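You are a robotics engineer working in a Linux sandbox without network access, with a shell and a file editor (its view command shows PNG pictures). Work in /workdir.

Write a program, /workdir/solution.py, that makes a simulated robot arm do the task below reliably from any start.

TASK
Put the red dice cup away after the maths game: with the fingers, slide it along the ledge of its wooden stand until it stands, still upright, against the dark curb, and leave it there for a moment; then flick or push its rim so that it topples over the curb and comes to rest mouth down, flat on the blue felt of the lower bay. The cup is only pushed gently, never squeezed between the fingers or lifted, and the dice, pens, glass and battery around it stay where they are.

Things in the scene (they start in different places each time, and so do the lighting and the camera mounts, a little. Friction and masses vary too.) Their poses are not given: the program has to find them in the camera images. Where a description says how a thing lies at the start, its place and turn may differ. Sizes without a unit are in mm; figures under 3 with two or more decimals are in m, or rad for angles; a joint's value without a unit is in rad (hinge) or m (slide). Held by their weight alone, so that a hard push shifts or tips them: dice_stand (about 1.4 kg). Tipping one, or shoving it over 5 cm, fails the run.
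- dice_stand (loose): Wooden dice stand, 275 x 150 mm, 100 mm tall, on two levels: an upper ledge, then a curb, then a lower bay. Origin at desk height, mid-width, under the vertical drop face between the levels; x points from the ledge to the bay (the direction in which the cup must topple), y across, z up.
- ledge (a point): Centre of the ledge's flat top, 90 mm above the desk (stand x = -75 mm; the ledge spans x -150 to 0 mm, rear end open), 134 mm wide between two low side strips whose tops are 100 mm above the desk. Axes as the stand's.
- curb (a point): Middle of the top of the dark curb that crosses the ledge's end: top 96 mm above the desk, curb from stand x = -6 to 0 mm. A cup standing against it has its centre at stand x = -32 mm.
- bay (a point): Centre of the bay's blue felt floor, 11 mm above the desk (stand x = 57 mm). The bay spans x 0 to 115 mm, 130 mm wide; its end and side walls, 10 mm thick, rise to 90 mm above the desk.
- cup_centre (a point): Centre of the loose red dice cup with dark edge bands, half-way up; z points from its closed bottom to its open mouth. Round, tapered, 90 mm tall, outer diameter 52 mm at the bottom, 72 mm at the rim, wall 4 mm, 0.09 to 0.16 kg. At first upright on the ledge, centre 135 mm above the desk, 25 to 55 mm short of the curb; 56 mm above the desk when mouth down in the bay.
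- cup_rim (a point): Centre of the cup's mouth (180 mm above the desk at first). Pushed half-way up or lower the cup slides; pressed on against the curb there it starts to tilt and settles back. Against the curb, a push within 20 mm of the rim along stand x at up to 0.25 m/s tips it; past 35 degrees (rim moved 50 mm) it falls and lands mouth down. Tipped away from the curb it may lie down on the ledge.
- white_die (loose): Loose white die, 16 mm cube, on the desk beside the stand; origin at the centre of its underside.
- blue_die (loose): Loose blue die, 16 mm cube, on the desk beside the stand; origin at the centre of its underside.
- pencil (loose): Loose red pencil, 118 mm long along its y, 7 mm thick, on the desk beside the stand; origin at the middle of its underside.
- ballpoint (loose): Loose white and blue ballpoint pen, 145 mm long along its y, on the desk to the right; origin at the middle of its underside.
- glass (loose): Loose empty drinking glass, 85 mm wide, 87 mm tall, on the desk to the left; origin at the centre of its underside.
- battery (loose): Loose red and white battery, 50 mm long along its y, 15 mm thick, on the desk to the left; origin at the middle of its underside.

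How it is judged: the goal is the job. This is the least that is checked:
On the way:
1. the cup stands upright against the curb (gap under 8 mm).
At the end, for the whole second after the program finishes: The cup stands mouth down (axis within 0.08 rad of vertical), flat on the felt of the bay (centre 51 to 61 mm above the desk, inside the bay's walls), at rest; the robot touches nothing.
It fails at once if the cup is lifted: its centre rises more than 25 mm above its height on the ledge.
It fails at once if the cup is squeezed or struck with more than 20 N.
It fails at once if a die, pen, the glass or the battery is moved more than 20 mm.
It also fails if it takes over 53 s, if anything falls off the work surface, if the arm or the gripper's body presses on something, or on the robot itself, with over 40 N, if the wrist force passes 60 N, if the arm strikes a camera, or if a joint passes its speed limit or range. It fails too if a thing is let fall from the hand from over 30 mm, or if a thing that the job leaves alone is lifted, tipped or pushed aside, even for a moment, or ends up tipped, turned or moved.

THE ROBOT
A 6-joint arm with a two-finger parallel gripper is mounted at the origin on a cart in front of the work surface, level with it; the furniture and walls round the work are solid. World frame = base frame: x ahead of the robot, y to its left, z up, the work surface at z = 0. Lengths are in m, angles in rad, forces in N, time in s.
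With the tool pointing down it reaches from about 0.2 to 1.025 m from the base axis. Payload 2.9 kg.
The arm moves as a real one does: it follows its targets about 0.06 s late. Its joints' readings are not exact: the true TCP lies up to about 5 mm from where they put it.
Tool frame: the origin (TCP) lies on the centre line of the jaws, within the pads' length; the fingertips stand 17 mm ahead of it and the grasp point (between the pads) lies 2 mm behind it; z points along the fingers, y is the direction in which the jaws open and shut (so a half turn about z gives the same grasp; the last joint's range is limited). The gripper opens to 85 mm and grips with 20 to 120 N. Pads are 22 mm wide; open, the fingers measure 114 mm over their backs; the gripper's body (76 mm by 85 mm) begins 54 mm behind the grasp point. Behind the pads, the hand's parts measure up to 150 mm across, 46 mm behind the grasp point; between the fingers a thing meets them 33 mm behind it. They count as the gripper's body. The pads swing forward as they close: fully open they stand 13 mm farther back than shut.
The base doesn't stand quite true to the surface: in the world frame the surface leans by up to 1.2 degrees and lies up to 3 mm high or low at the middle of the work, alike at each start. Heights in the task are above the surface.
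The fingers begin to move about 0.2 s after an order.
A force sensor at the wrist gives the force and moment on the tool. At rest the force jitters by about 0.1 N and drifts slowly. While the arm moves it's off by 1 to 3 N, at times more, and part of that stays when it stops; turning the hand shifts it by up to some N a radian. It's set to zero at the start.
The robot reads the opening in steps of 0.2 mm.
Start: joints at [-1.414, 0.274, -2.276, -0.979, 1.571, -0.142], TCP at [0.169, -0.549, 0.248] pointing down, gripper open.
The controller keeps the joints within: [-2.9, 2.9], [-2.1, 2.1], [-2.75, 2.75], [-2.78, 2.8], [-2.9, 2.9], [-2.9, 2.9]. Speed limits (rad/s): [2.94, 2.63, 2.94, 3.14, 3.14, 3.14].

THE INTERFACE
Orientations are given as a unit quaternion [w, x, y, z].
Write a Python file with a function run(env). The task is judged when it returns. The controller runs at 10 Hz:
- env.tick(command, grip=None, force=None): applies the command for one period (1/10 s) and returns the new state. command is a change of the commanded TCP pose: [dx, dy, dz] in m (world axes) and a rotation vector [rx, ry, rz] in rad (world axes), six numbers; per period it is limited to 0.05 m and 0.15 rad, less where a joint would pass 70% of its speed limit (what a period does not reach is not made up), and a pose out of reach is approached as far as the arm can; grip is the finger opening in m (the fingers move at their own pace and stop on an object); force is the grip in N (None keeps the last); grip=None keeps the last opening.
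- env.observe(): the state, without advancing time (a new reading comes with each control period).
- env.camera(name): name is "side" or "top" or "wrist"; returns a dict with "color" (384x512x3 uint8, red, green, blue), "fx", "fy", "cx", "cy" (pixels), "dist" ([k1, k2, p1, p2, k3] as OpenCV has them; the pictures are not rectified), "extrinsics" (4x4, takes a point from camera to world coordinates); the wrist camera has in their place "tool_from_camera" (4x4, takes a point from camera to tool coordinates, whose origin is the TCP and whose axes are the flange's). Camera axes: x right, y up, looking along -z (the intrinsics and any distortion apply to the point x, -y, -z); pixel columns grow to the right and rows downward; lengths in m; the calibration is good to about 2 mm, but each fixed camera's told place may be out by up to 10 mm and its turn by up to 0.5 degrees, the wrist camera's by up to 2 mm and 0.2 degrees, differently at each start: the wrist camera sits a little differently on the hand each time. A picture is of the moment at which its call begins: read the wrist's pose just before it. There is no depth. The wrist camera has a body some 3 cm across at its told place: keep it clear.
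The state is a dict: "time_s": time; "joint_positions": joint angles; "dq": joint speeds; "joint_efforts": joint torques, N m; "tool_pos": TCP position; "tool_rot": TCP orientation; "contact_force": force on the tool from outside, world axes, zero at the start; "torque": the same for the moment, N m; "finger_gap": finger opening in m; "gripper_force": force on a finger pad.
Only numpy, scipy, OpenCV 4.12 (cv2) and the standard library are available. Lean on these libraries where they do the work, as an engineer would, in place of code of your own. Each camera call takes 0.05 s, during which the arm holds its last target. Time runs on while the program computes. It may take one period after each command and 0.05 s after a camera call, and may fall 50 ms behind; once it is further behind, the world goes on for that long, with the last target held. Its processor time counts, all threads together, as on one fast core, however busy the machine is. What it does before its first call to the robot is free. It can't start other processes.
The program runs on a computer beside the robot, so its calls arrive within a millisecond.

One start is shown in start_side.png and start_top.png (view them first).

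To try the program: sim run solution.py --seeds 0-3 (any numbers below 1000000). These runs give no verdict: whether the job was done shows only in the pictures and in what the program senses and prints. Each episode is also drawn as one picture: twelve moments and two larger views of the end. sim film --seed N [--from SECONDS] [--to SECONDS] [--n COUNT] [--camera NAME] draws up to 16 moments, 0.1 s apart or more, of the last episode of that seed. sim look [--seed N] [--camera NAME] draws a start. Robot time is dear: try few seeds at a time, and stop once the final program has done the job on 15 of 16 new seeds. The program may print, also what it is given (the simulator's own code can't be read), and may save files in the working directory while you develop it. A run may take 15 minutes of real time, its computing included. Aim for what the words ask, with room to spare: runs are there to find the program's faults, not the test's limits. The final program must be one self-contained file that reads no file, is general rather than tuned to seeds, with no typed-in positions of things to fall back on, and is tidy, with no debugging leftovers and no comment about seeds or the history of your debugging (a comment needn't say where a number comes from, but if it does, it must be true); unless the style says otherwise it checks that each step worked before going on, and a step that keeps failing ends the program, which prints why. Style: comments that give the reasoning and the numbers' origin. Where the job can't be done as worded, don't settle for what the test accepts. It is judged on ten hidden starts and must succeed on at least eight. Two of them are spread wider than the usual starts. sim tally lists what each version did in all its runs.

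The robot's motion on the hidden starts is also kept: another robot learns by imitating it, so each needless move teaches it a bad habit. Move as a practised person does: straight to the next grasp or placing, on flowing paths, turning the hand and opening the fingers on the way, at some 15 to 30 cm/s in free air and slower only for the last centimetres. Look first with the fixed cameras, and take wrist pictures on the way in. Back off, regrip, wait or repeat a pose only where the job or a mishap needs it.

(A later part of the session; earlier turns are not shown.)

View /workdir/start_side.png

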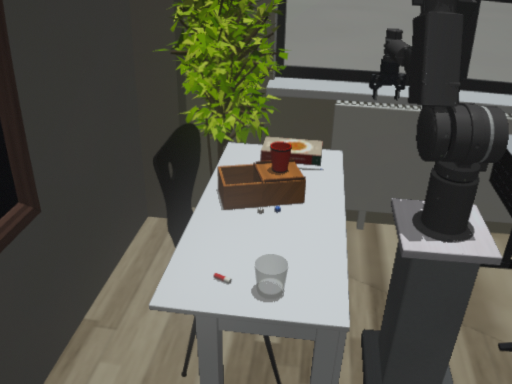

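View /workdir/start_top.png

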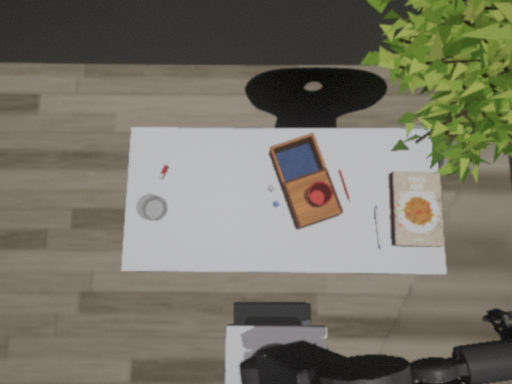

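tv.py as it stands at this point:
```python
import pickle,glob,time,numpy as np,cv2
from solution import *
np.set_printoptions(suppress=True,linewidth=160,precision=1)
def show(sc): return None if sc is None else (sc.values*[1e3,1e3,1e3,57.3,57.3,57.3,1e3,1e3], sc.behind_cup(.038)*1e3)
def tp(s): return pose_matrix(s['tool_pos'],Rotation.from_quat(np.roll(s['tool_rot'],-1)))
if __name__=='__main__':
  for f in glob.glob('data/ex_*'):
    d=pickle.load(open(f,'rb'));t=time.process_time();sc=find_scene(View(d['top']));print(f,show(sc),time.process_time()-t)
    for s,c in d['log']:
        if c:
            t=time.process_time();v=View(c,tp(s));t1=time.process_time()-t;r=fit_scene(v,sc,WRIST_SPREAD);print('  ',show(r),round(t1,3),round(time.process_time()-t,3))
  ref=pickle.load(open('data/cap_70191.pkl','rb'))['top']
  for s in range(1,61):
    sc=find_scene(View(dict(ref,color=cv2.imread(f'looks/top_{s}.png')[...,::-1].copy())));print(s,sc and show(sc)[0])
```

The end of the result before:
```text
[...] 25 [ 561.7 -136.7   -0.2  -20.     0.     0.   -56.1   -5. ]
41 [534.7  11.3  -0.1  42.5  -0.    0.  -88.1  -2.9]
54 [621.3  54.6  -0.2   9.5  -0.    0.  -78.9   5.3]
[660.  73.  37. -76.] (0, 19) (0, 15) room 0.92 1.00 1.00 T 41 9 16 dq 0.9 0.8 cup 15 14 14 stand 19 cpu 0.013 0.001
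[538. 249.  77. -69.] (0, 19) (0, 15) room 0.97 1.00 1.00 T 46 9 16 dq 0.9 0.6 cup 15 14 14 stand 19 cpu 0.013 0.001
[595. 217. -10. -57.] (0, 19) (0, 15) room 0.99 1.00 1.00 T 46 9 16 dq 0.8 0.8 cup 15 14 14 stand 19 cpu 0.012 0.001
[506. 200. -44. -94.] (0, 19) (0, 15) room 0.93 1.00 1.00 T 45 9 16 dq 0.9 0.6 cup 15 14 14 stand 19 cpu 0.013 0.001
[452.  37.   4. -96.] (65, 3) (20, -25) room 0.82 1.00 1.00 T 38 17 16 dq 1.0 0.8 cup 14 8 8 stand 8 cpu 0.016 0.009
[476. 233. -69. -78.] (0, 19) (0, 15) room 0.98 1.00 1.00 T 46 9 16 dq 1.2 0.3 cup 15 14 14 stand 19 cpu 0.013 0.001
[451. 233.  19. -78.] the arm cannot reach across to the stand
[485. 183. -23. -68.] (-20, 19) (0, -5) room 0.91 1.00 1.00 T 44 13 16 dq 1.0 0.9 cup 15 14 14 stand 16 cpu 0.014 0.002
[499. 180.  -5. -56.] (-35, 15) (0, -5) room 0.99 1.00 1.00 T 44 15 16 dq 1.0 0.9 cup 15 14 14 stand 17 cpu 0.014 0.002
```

```bash
cd /workdir; sim run dev.py --seeds 1; sim run dev.py --seeds 6
```

```text
seed 1: ran (11.6 s)
  peaks (forces smoothed over 0.04 s; joint_speed as a share of its limit): {'wrist_N': 1.82, 'joint_speed': 0.26}
  printed:
    t 0.00   [648.6  44.9   0.   61.7   0.   -0.  -98.3   4.8] [583.4 -66.  128. ]
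    t 3.10 approach  [658.8  33.9  -1.8  62.1   0.3   0.1 -98.4   5.4] [594.  -77.9 125.6]
    t 3.55 approach  [658.8  33.8  -1.9  62.1   0.5  -0.  -98.    5.7] [593.8 -78.  125.1]
    t 8.00 after_slide  [658.1  34.2  -1.6  61.6   0.4   0.  -31.6   9.4] [620.5 -16.6 126.1]
    t 10.25 topple down [659.1  33.6  -1.5  62.1   0.    0.   66.5   9.2] [668.   69.9 126.5]
    Done: the cup stands mouth down in the bay.
    key 651_48
    slide [  0. -19.   0.] [-1.8 -1.9 -1.6 -1.1 -1.5 -1.3 -0.8 -1.7 -1.5 -1.  -1.  -1.1 -1.8 -1.2 -1.4 -1.4 -0.9 -1.4 -1.4 -1.3 -1.4 -1.2 -1.6]
    topple [  0.2 -15.    0.4] [-1.6 -1.2 -1.3 -1.4 -1.  -1.5 -1.8 -1.3 -1.5 -1.9 -1.9 -2.5 -1.5 -2.  -2.5 -1.6 -2.  -1.8 -1.8 -1.9 -1.9 -1.8]
seed 1 drawn, picture: /workdir/pics/film_5_1.png
1 run
seed 6: ran (11.0 s)
  peaks (forces smoothed over 0.04 s; joint_speed as a share of its limit): {'wrist_N': 3.39, 'joint_speed': 0.34}
  printed:
    t 0.00   [552.5  48.1   0.  -17.1   0.   -0.  -65.4  11. ] [464.3  86.7 128. ]
    t 2.90 approach  [552.9  53.2   0.3 -17.5  -0.2   0.3 -64.8   8.3] [465.4  90.2 128.6]
    t 3.35 approach  [552.9  52.6  -0.5 -17.    0.1   0.2 -64.6  10.2] [465.7  89.8 127.9]
    t 7.40 after_slide  [555.2  51.4  -0.2 -17.2   0.   -0.4 -31.4  11.2] [498.9  80.2 127.4]
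    t 9.65 topple down [555.   50.8  -0.9 -16.9   0.1  -0.4  67.6  10.1] [592.9  49.4 127.4]
    Done: the cup stands mouth down in the bay.
    key 560_51
    slide [-35.  -15.    0.1] [1.4 0.8 1.  1.9 1.9 1.2 1.4 1.4 1.3 1.7 1.8 1.8 1.6 1.7 1.7 1.9]
    topple [-0.   4.9  0.2] [1.7 1.9 1.3 2.  2.8 1.7 2.  1.1 1.4 1.9 1.5 0.9 1.7 1.7 2.1 1.1 1.5 1.4 1.2 1.3 1.5 1.4]
seed 6 drawn, picture: /workdir/pics/film_6_6.png
1 run
```

View /workdir/pics/film_6_6.png

```bash
cd /workdir; f=$(sim film --seed 6 --from 8.1 --to 9.6 --n 16 --camera side | grep -o '/work.*png'); cp $f pics/a.png; f=$(sim film --seed 6 --from 4.0 --to 7.0 --n 16 --camera wrist| grep -o '/work.*png'); cp $f pics/b.png
```

View /workdir/pics/a.png

View /workdir/pics/b.png

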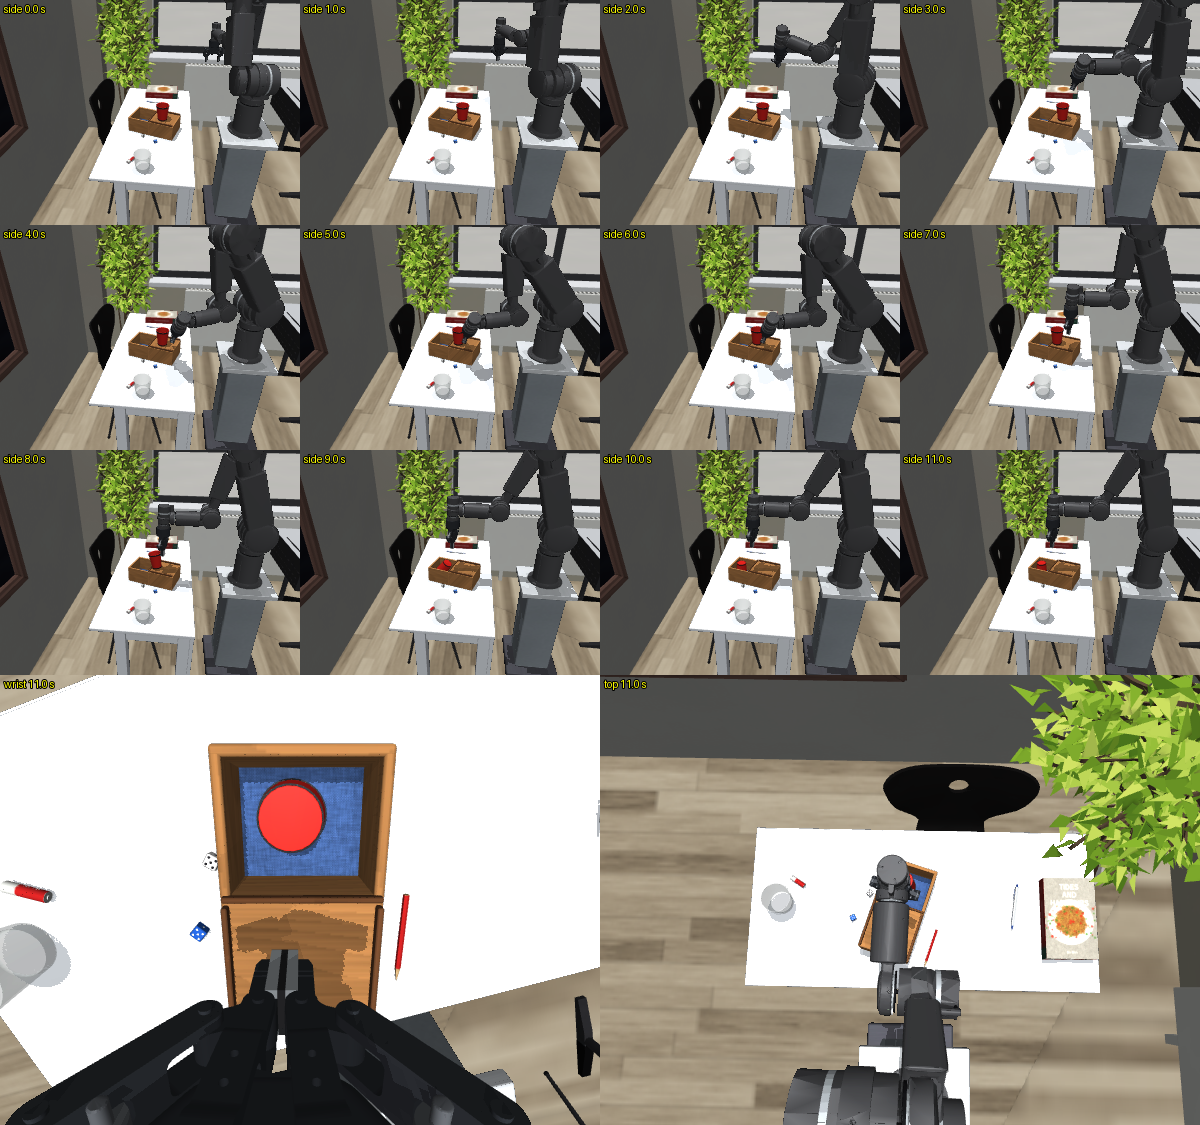

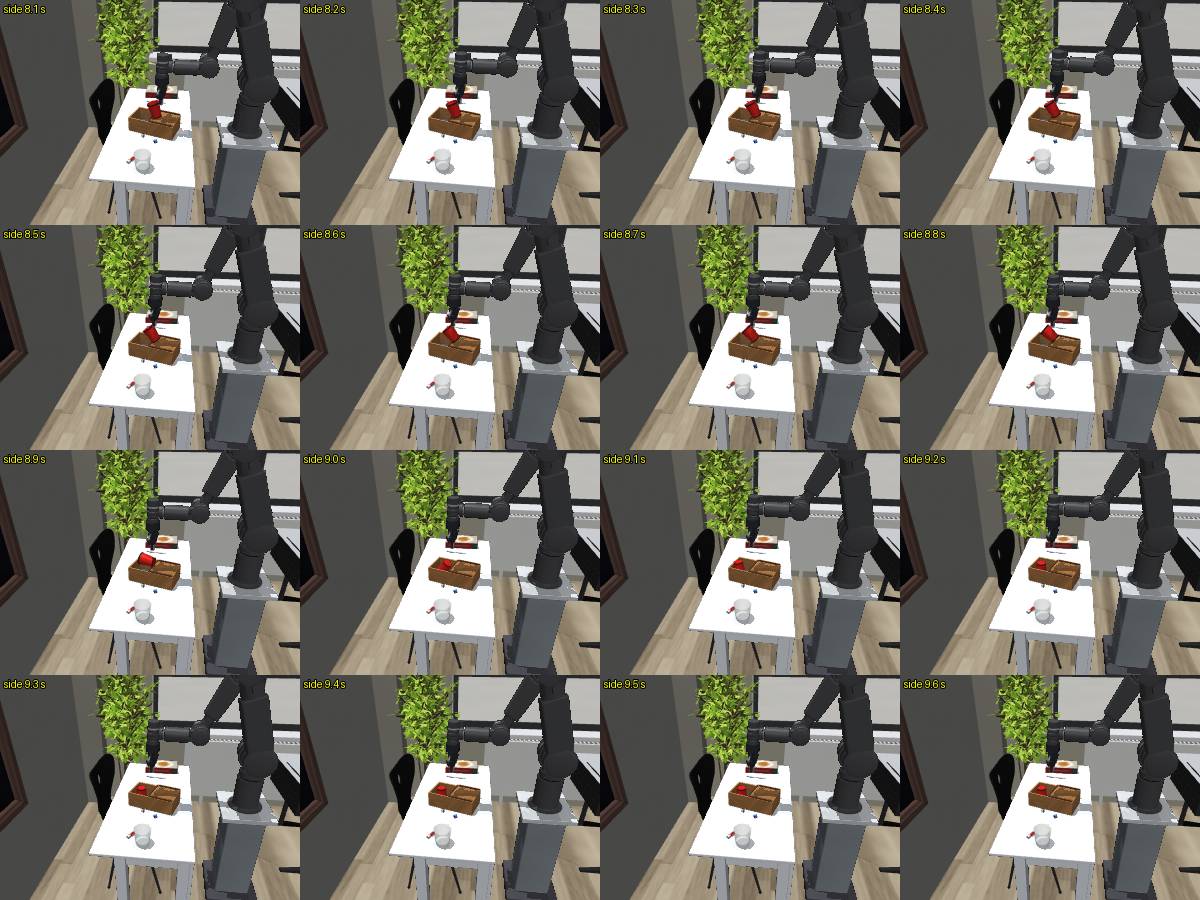

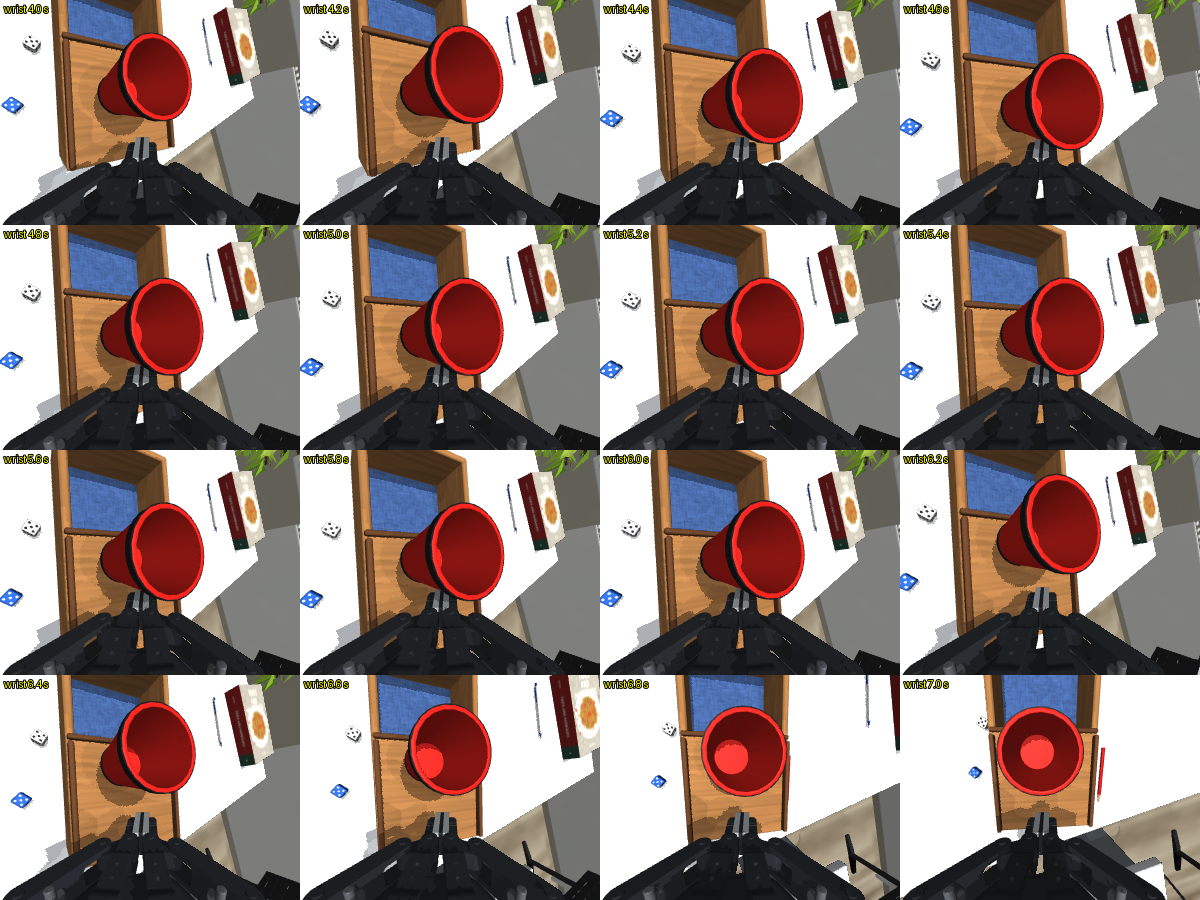

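```bash
cd /workdir; cat > trk.py <<'E'
from tv import *
import sys
d=pickle.load(open(f'data/run_{sys.argv[1]}.pkl','rb'));sc=Scene([f[4] for f in d['fits'] if f[4] is not None][-2])
s0=d['pics'][0][1];p=s0['tool_pos'].copy();R=Rotation.from_quat(np.roll(s0['tool_rot'],-1));last=None
for c,s,st in d['log']:
    p=p+c[:3];R=Rotation.from_rotvec(c[3:])*R
    a=(tp(s)@[*TIP,1])[:3];L=lambda x:(x-sc.values[:3])@sc.axes*1e3
    print('%.2f'%s['time_s'],st,L(p+R.apply(TIP)),L(a),'v %.0f'%(0 if last is None else np.linalg.norm(a-last)*1e4),s['contact_force']@sc.axes,round(s['gripper_force'],1));last=a
E
python3 trk.py 560_51
```

```text
0.20 approach [-181.1 -692.2  235.7] [-183.5 -696.   233.9] v 0 [-0.9 -0.3 -0.4] 0.0
0.30 approach [-178.2 -688.1  237.5] [-180.4 -693.3  235.5] v 44 [-0.1 -0.8  0.1] 0.0
0.40 approach [-172.  -679.   241.4] [-175.8 -687.   238.6] v 84 [-0.2 -0.6 -0.3] 0.0
0.50 approach [-162.8 -665.4  247.1] [-168.  -674.9  243.4] v 152 [-0.4 -0.6  0.1] 0.0
0.60 approach [-151.3 -648.   254.1] [-157.  -658.4  250.5] v 211 [0.3 0.2 0.1] 0.0
0.70 approach [-137.6 -626.6  262.2] [-144.3 -639.2  258.7] v 244 [ 0.1 -0.4  0.4] 0.0
0.80 approach [-123.2 -602.7  270.6] [-130.2 -616.5  267.2] v 281 [-0.9 -1.1  0.9] 0.0
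0.90 approach [-109.5 -578.7  278.3] [-116.8 -591.   274.1] v 296 [ 0.3  0.1 -0.7] 0.0
1.00 approach [ -96.6 -554.3  285.2] [-103.4 -566.5  281.6] v 289 [-0.4  0.5  0.5] 0.0
1.10 approach [ -84.6 -529.7  291.1] [ -90.9 -542.1  288.2] v 282 [-0.3 -0.4 -0.3] 0.0
1.20 approach [ -73.7 -504.8  296.1] [ -79.4 -517.4  293.8] v 278 [0.4 0.3 1. ] 0.0
1.30 approach [ -64.  -479.5  299.8] [ -69.1 -492.4  298.4] v 275 [ 0.9  0.2 -0.2] 0.0
1.40 approach [ -55.8 -453.8  302. ] [ -60.  -467.   301.6] v 272 [-0.5 -0.5 -0.2] 0.0
1.50 approach [ -49.3 -427.8  302.9] [ -52.6 -441.2  303.3] v 269 [-1.4 -1.6 -0.1] 0.0
1.60 approach [ -44.  -401.6  303.3] [ -46.8 -415.   304.4] v 268 [-1.3 -1.7  0.4] 0.0
1.70 approach [ -39.9 -375.3  303.3] [ -42.3 -388.8  306.7] v 267 [-1.4 -0.5 -0.6] 0.0
1.80 approach [ -37.1 -348.9  302.9] [ -38.7 -362.6  308.8] v 266 [-0.5  0.2 -0.2] 0.0
1.90 approach [ -35.4 -322.5  302.2] [ -36.4 -336.2  308.4] v 265 [-1.3 -0.4 -0.6] 0.0
2.00 approach [ -34.9 -295.9  301.1] [ -35.4 -309.7  307. ] v 265 [-0.2 -0.5 -0.9] 0.0
2.10 approach [ -35.6 -269.2  299.6] [ -35.5 -283.1  305.4] v 266 [-1.4 -0.3 -0.7] 0.0
2.20 approach [ -37.4 -242.4  297.8] [ -36.8 -256.5  303.5] v 268 [-1.2 -0.5 -2.2] 0.0
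2.30 approach [ -40.2 -215.4  295.7] [ -39.2 -229.7  301.3] v 270 [-1.1  0.1 -0.3] 0.0
2.40 approach [ -44.  -188.4  293.2] [ -42.6 -202.8  298.6] v 272 [-1.  -0.2 -2.3] 0.0
2.50 approach [ -48.8 -161.2  290.2] [ -46.4 -175.7  296.8] v 275 [ 0.1 -1.9 -0.1] 0.0
2.60 approach [ -54.8 -134.   286.7] [ -51.9 -148.5  293.8] v 278 [-0.5 -1.3  0.3] 0.0
2.70 approach [ -62.4 -106.8  282.6] [ -61.2 -122.2  287.6] v 286 [-1.2 -0.3 -1.1] 0.0
2.80 approach [-71.9 -80.  277.6] [-71.  -95.9 281.4] v 287 [-1.1 -2.1 -0.5] 0.0
2.90 approach [-83.7 -54.1 271.7] [-81.2 -69.6 274.4] v 291 [-1.4 -1.5 -1.6] 0.0
3.05 approach [-95.2 -32.1 263.9] [-92.3 -44.5 267.7] v 283 [-0.1 -1.9  0.4] 0.0
3.15 approach [-103.8  -13.8  253.9] [-102.4  -26.   261.4] v 220 [-1.8  0.4  0.1] 0.0
3.25 approach [-109.9   -1.2  241.8] [-108.9   -8.   255. ] v 201 [-1.5 -0.5  1.2] 0.0
3.35 approach [-113.8    6.7  227.5] [-114.3    2.5  241.5] v 180 [-1.5 -0.4 -0.3] 0.0
3.50 approach [-115.8   10.5  210.4] [-114.6   10.   225.7] v 175 [-0.5 -1.1  0.2] 0.0
3.60 approach [-115.9   10.8  190.8] [-112.8   13.9  212.5] v 138 [-0.8 -0.9  0.7] 0.0
3.70 approach [-115.9   10.7  174.8] [-114.7   12.6  190. ] v 226 [-1.8 -1.5 -1.5] 0.0
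3.80 approach [-116.    10.7  159.8] [-116.    11.6  171.4] v 187 [-1.3 -1.  -0.9] 0.0
3.90 approach [-116.    10.6  145.5] [-115.5   12.   157.3] v 141 [-1.2 -0.8 -0.7] 0.0
4.00 approach [-115.7   10.6  135.5] [-115.6   11.9  143.8] v 135 [-1.3 -1.1 -1. ] 0.0
4.10 approach [-112.4   10.6  130.3] [-116.1   11.5  133.9] v 100 [-1.2 -1.5 -1.3] 0.0
4.20 approach [-106.1   10.6  128.7] [-114.5   10.5  129.2] v 50 [-1.5 -1.1 -1.3] 0.0
4.30 slide [-101.1   10.6  128.7] [-106.7   10.8  129.6] v 78 [-1.5 -0.8 -0.4] 0.0
4.40 slide [-96.2  10.6 128.7] [-99.   11.5 131.1] v 80 [-0.8 -0.4 -0.8] 0.0
4.50 slide [-91.2  10.6 128.6] [-93.4  11.1 131.1] v 55 [-1.  -1.5 -0.7] 0.1
4.60 slide [-86.2  10.6 128.6] [-88.6  10.6 130.3] v 49 [-1.9 -1.7 -0.1] 0.2
4.70 slide [-81.2  10.6 128.5] [-83.5  10.5 129.8] v 51 [-1.9 -1.4 -0.1] 0.2
4.80 slide [-76.2  10.6 128.5] [-78.3  10.7 129.9] v 53 [-1.2 -1.1 -0.8] 0.2
4.90 slide [-72.2  10.7 128.4] [-73.3  10.8 130.1] v 49 [-1.4 -0.7 -1. ] 0.2
5.00 slide [-69.5  10.7 128.4] [-70.   10.6 129.6] v 33 [-1.4 -1.1 -0.3] 0.2
5.10 slide [-67.7  10.7 128.4] [-68.1  10.5 129.3] v 20 [-1.3 -1.3 -0.5] 0.2
5.20 slide [-66.5  10.7 128.4] [-66.8  10.4 129.1] v 12 [-1.7 -1.3 -0.5] 0.2
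5.30 slide [-65.5  10.7 128.4] [-65.9  10.4 129. ] v 10 [-1.8 -1.2 -0.4] 0.2
5.40 slide [-64.5  10.7 128.4] [-64.9  10.4 129. ] v 9 [-1.8 -1.2 -0.2] 0.2
5.50 slide [-63.5  10.7 128.4] [-63.9  10.4 128.9] v 10 [-1.6 -1.2  0.1] 0.2
5.60 slide [-62.5  10.7 128.4] [-62.9  10.4 128.9] v 10 [-1.7 -1.4 -0.1] 0.2
5.70 slide [-61.5  10.7 128.3] [-61.9  10.4 128.9] v 10 [-1.7 -1.  -0.2] 0.2
5.80 slide [-60.5  10.7 128.3] [-60.9  10.4 128.8] v 10 [-1.9 -1.3 -0.3] 0.2
5.90 after_slide [-63.   10.7 128.4] [-60.5  10.4 128.8] v 4 [-4.2 -1.3  0.9] 1.4
6.00 after_slide [-69.9  10.7 128.9] [-61.7  10.2 128.4] v 12 [-0.3 -0.9 -0.5] 0.0
6.10 after_slide [-78.3  10.6 131.1] [-70.4   9.  126.7] v 90 [-1.3 -1.6 -0.3] 0.0
6.20 after_slide [-82.3  10.6 133.7] [-80.5   7.8 128.7] v 104 [-2.4 -1.2 -0.8] 0.0
6.30 after_slide [-84.3  10.6 137.2] [-84.1   9.3 134. ] v 66 [-1.6 -1.  -0.8] 0.0
6.40 after_slide [-84.8  10.6 141.4] [-85.5  12.8 138.9] v 61 [-2.  -0.6 -0.9] 0.0
6.50 after_slide [-85.3  10.6 146. ] [-86.   13.4 143.4] v 45 [-1.5 -0.6 -1.1] 0.0
6.60 after_slide [-85.8  10.7 150.4] [-86.5  13.1 147.8] v 45 [-1.  -1.8 -1.2] 0.0
6.70 after_slide [-86.2  10.7 154.5] [-86.8  12.7 152.6] v 48 [-1.4 -0.4 -1.1] 0.0
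6.80 after_slide [-86.6  10.7 158.7] [-87.1  12.4 157. ] v 44 [-0.9 -0.5  0.3] 0.0
6.90 after_slide [-86.7  10.7 162.6] [-87.4  12.3 161.1] v 41 [-0.9 -1.4 -0.1] 0.0
7.00 after_slide [-86.1  10.7 165.5] [-87.9  11.7 164.7] v 37 [-1.7 -1.1  0.4] 0.0
7.10 after_slide [-84.9  10.7 167.4] [-89.1  10.4 166.7] v 26 [-1.9 -0.7  0.4] 0.0
7.20 after_slide [-83.2  10.7 168.3] [-88.8   9.7 167.6] v 12 [-1.1 -0.9 -0.1] 0.0
7.30 after_slide [-81.6  10.7 168.5] [-86.1   9.9 168.6] v 28 [-1.4 -0.5  0.9] 0.0
7.40 after_slide [-81.6  10.7 168.5] [-83.1  10.6 169.6] v 33 [-1.  -0.3  0.5] 0.0
7.55 topple [-79.3  10.8 168.5] [-81.9  11.  170. ] v 13 [-1.7 -0.8 -0.3] 0.0
7.65 topple [-72.4  11.  168.7] [-77.9  10.9 170.8] v 41 [-1.9 -0.5 -0.3] 0.0
7.75 topple [-63.6  11.2 170.4] [-68.9  11.1 171.7] v 90 [-1.3 -0.7 -0.1] 0.0
7.85 topple [-57.6  11.2 174.4] [-59.6  11.2 172.7] v 93 [-2.  -0.4  1.7] 0.4
7.95 topple [-49.4  11.2 179.3] [-54.6  10.5 172.5] v 51 [-2.8 -0.8  0.7] 0.6
8.05 topple [-40.7  11.2 183.3] [-46.9  10.3 176.5] v 87 [-1.7 -0.8 -0.6] 0.1
8.15 topple [-31.6  11.2 186.4] [-37.   10.5 181.8] v 112 [-2.  -0.6  0.4] 0.1
8.25 topple [-22.3  11.2 188.5] [-27.1  10.7 186.1] v 108 [-1.1 -0.1 -1.1] 0.1
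8.35 topple [-12.7  11.2 189.7] [-17.3  10.8 190.1] v 107 [-1.4 -0.9  0.4] 0.0
8.45 topple [ -3.1  11.2 189.9] [ -6.9  11.2 194.6] v 113 [-1.9 -0.3  0.6] 0.0
8.55 topple [  4.8  11.2 189.8] [  2.4  11.4 195.1] v 93 [-1.4 -0.5  1.1] 0.1
8.65 topple [  8.5  11.2 190.5] [  8.4  11.2 192.7] v 65 [-0.8 -0.4  0.3] 0.0
8.75 topple [ 10.8  11.2 196.2] [  9.4  10.6 190.6] v 24 [-1.7 -0.8 -0.1] 0.0
8.85 topple [ 11.9  11.2 205.6] [  8.8  10.2 192.3] v 18 [-1.7 -0.9 -0.6] 0.0
8.95 topple [ 12.1  11.2 212.5] [ 10.6  10.6 202.9] v 108 [-2.1 -0.1  0.2] 0.0
9.05 topple [ 12.2  11.3 214.8] [ 12.6  11.1 213.3] v 106 [-1.1 -0.8  1. ] 0.0
9.15 topple [ 12.2  11.3 214.8] [ 12.9  11.2 216.5] v 32 [-1.5 -0.6  0.4] 0.0
9.25 topple [ 12.2  11.3 214.8] [ 12.8  11.2 216.4] v 1 [-1.4 -0.7 -0.3] 0.0
9.35 topple [ 12.2  11.3 214.8] [ 12.8  11.2 216.4] v 0 [-1.2 -0.7 -0.3] 0.0
9.45 topple [ 12.2  11.3 214.8] [ 12.8  11.2 216.4] v 0 [-1.3 -0.7 -0.3] 0.0
9.55 topple [ 12.2  11.3 214.8] [ 12.8  11.2 216.4] v 0 [-1.5 -0.8 -0.2] 0.0
9.65 topple [ 12.2  11.3 214.8] [ 12.8  11.2 216.4] v 0 [-1.4 -0.7 -0.2] 0.0
```

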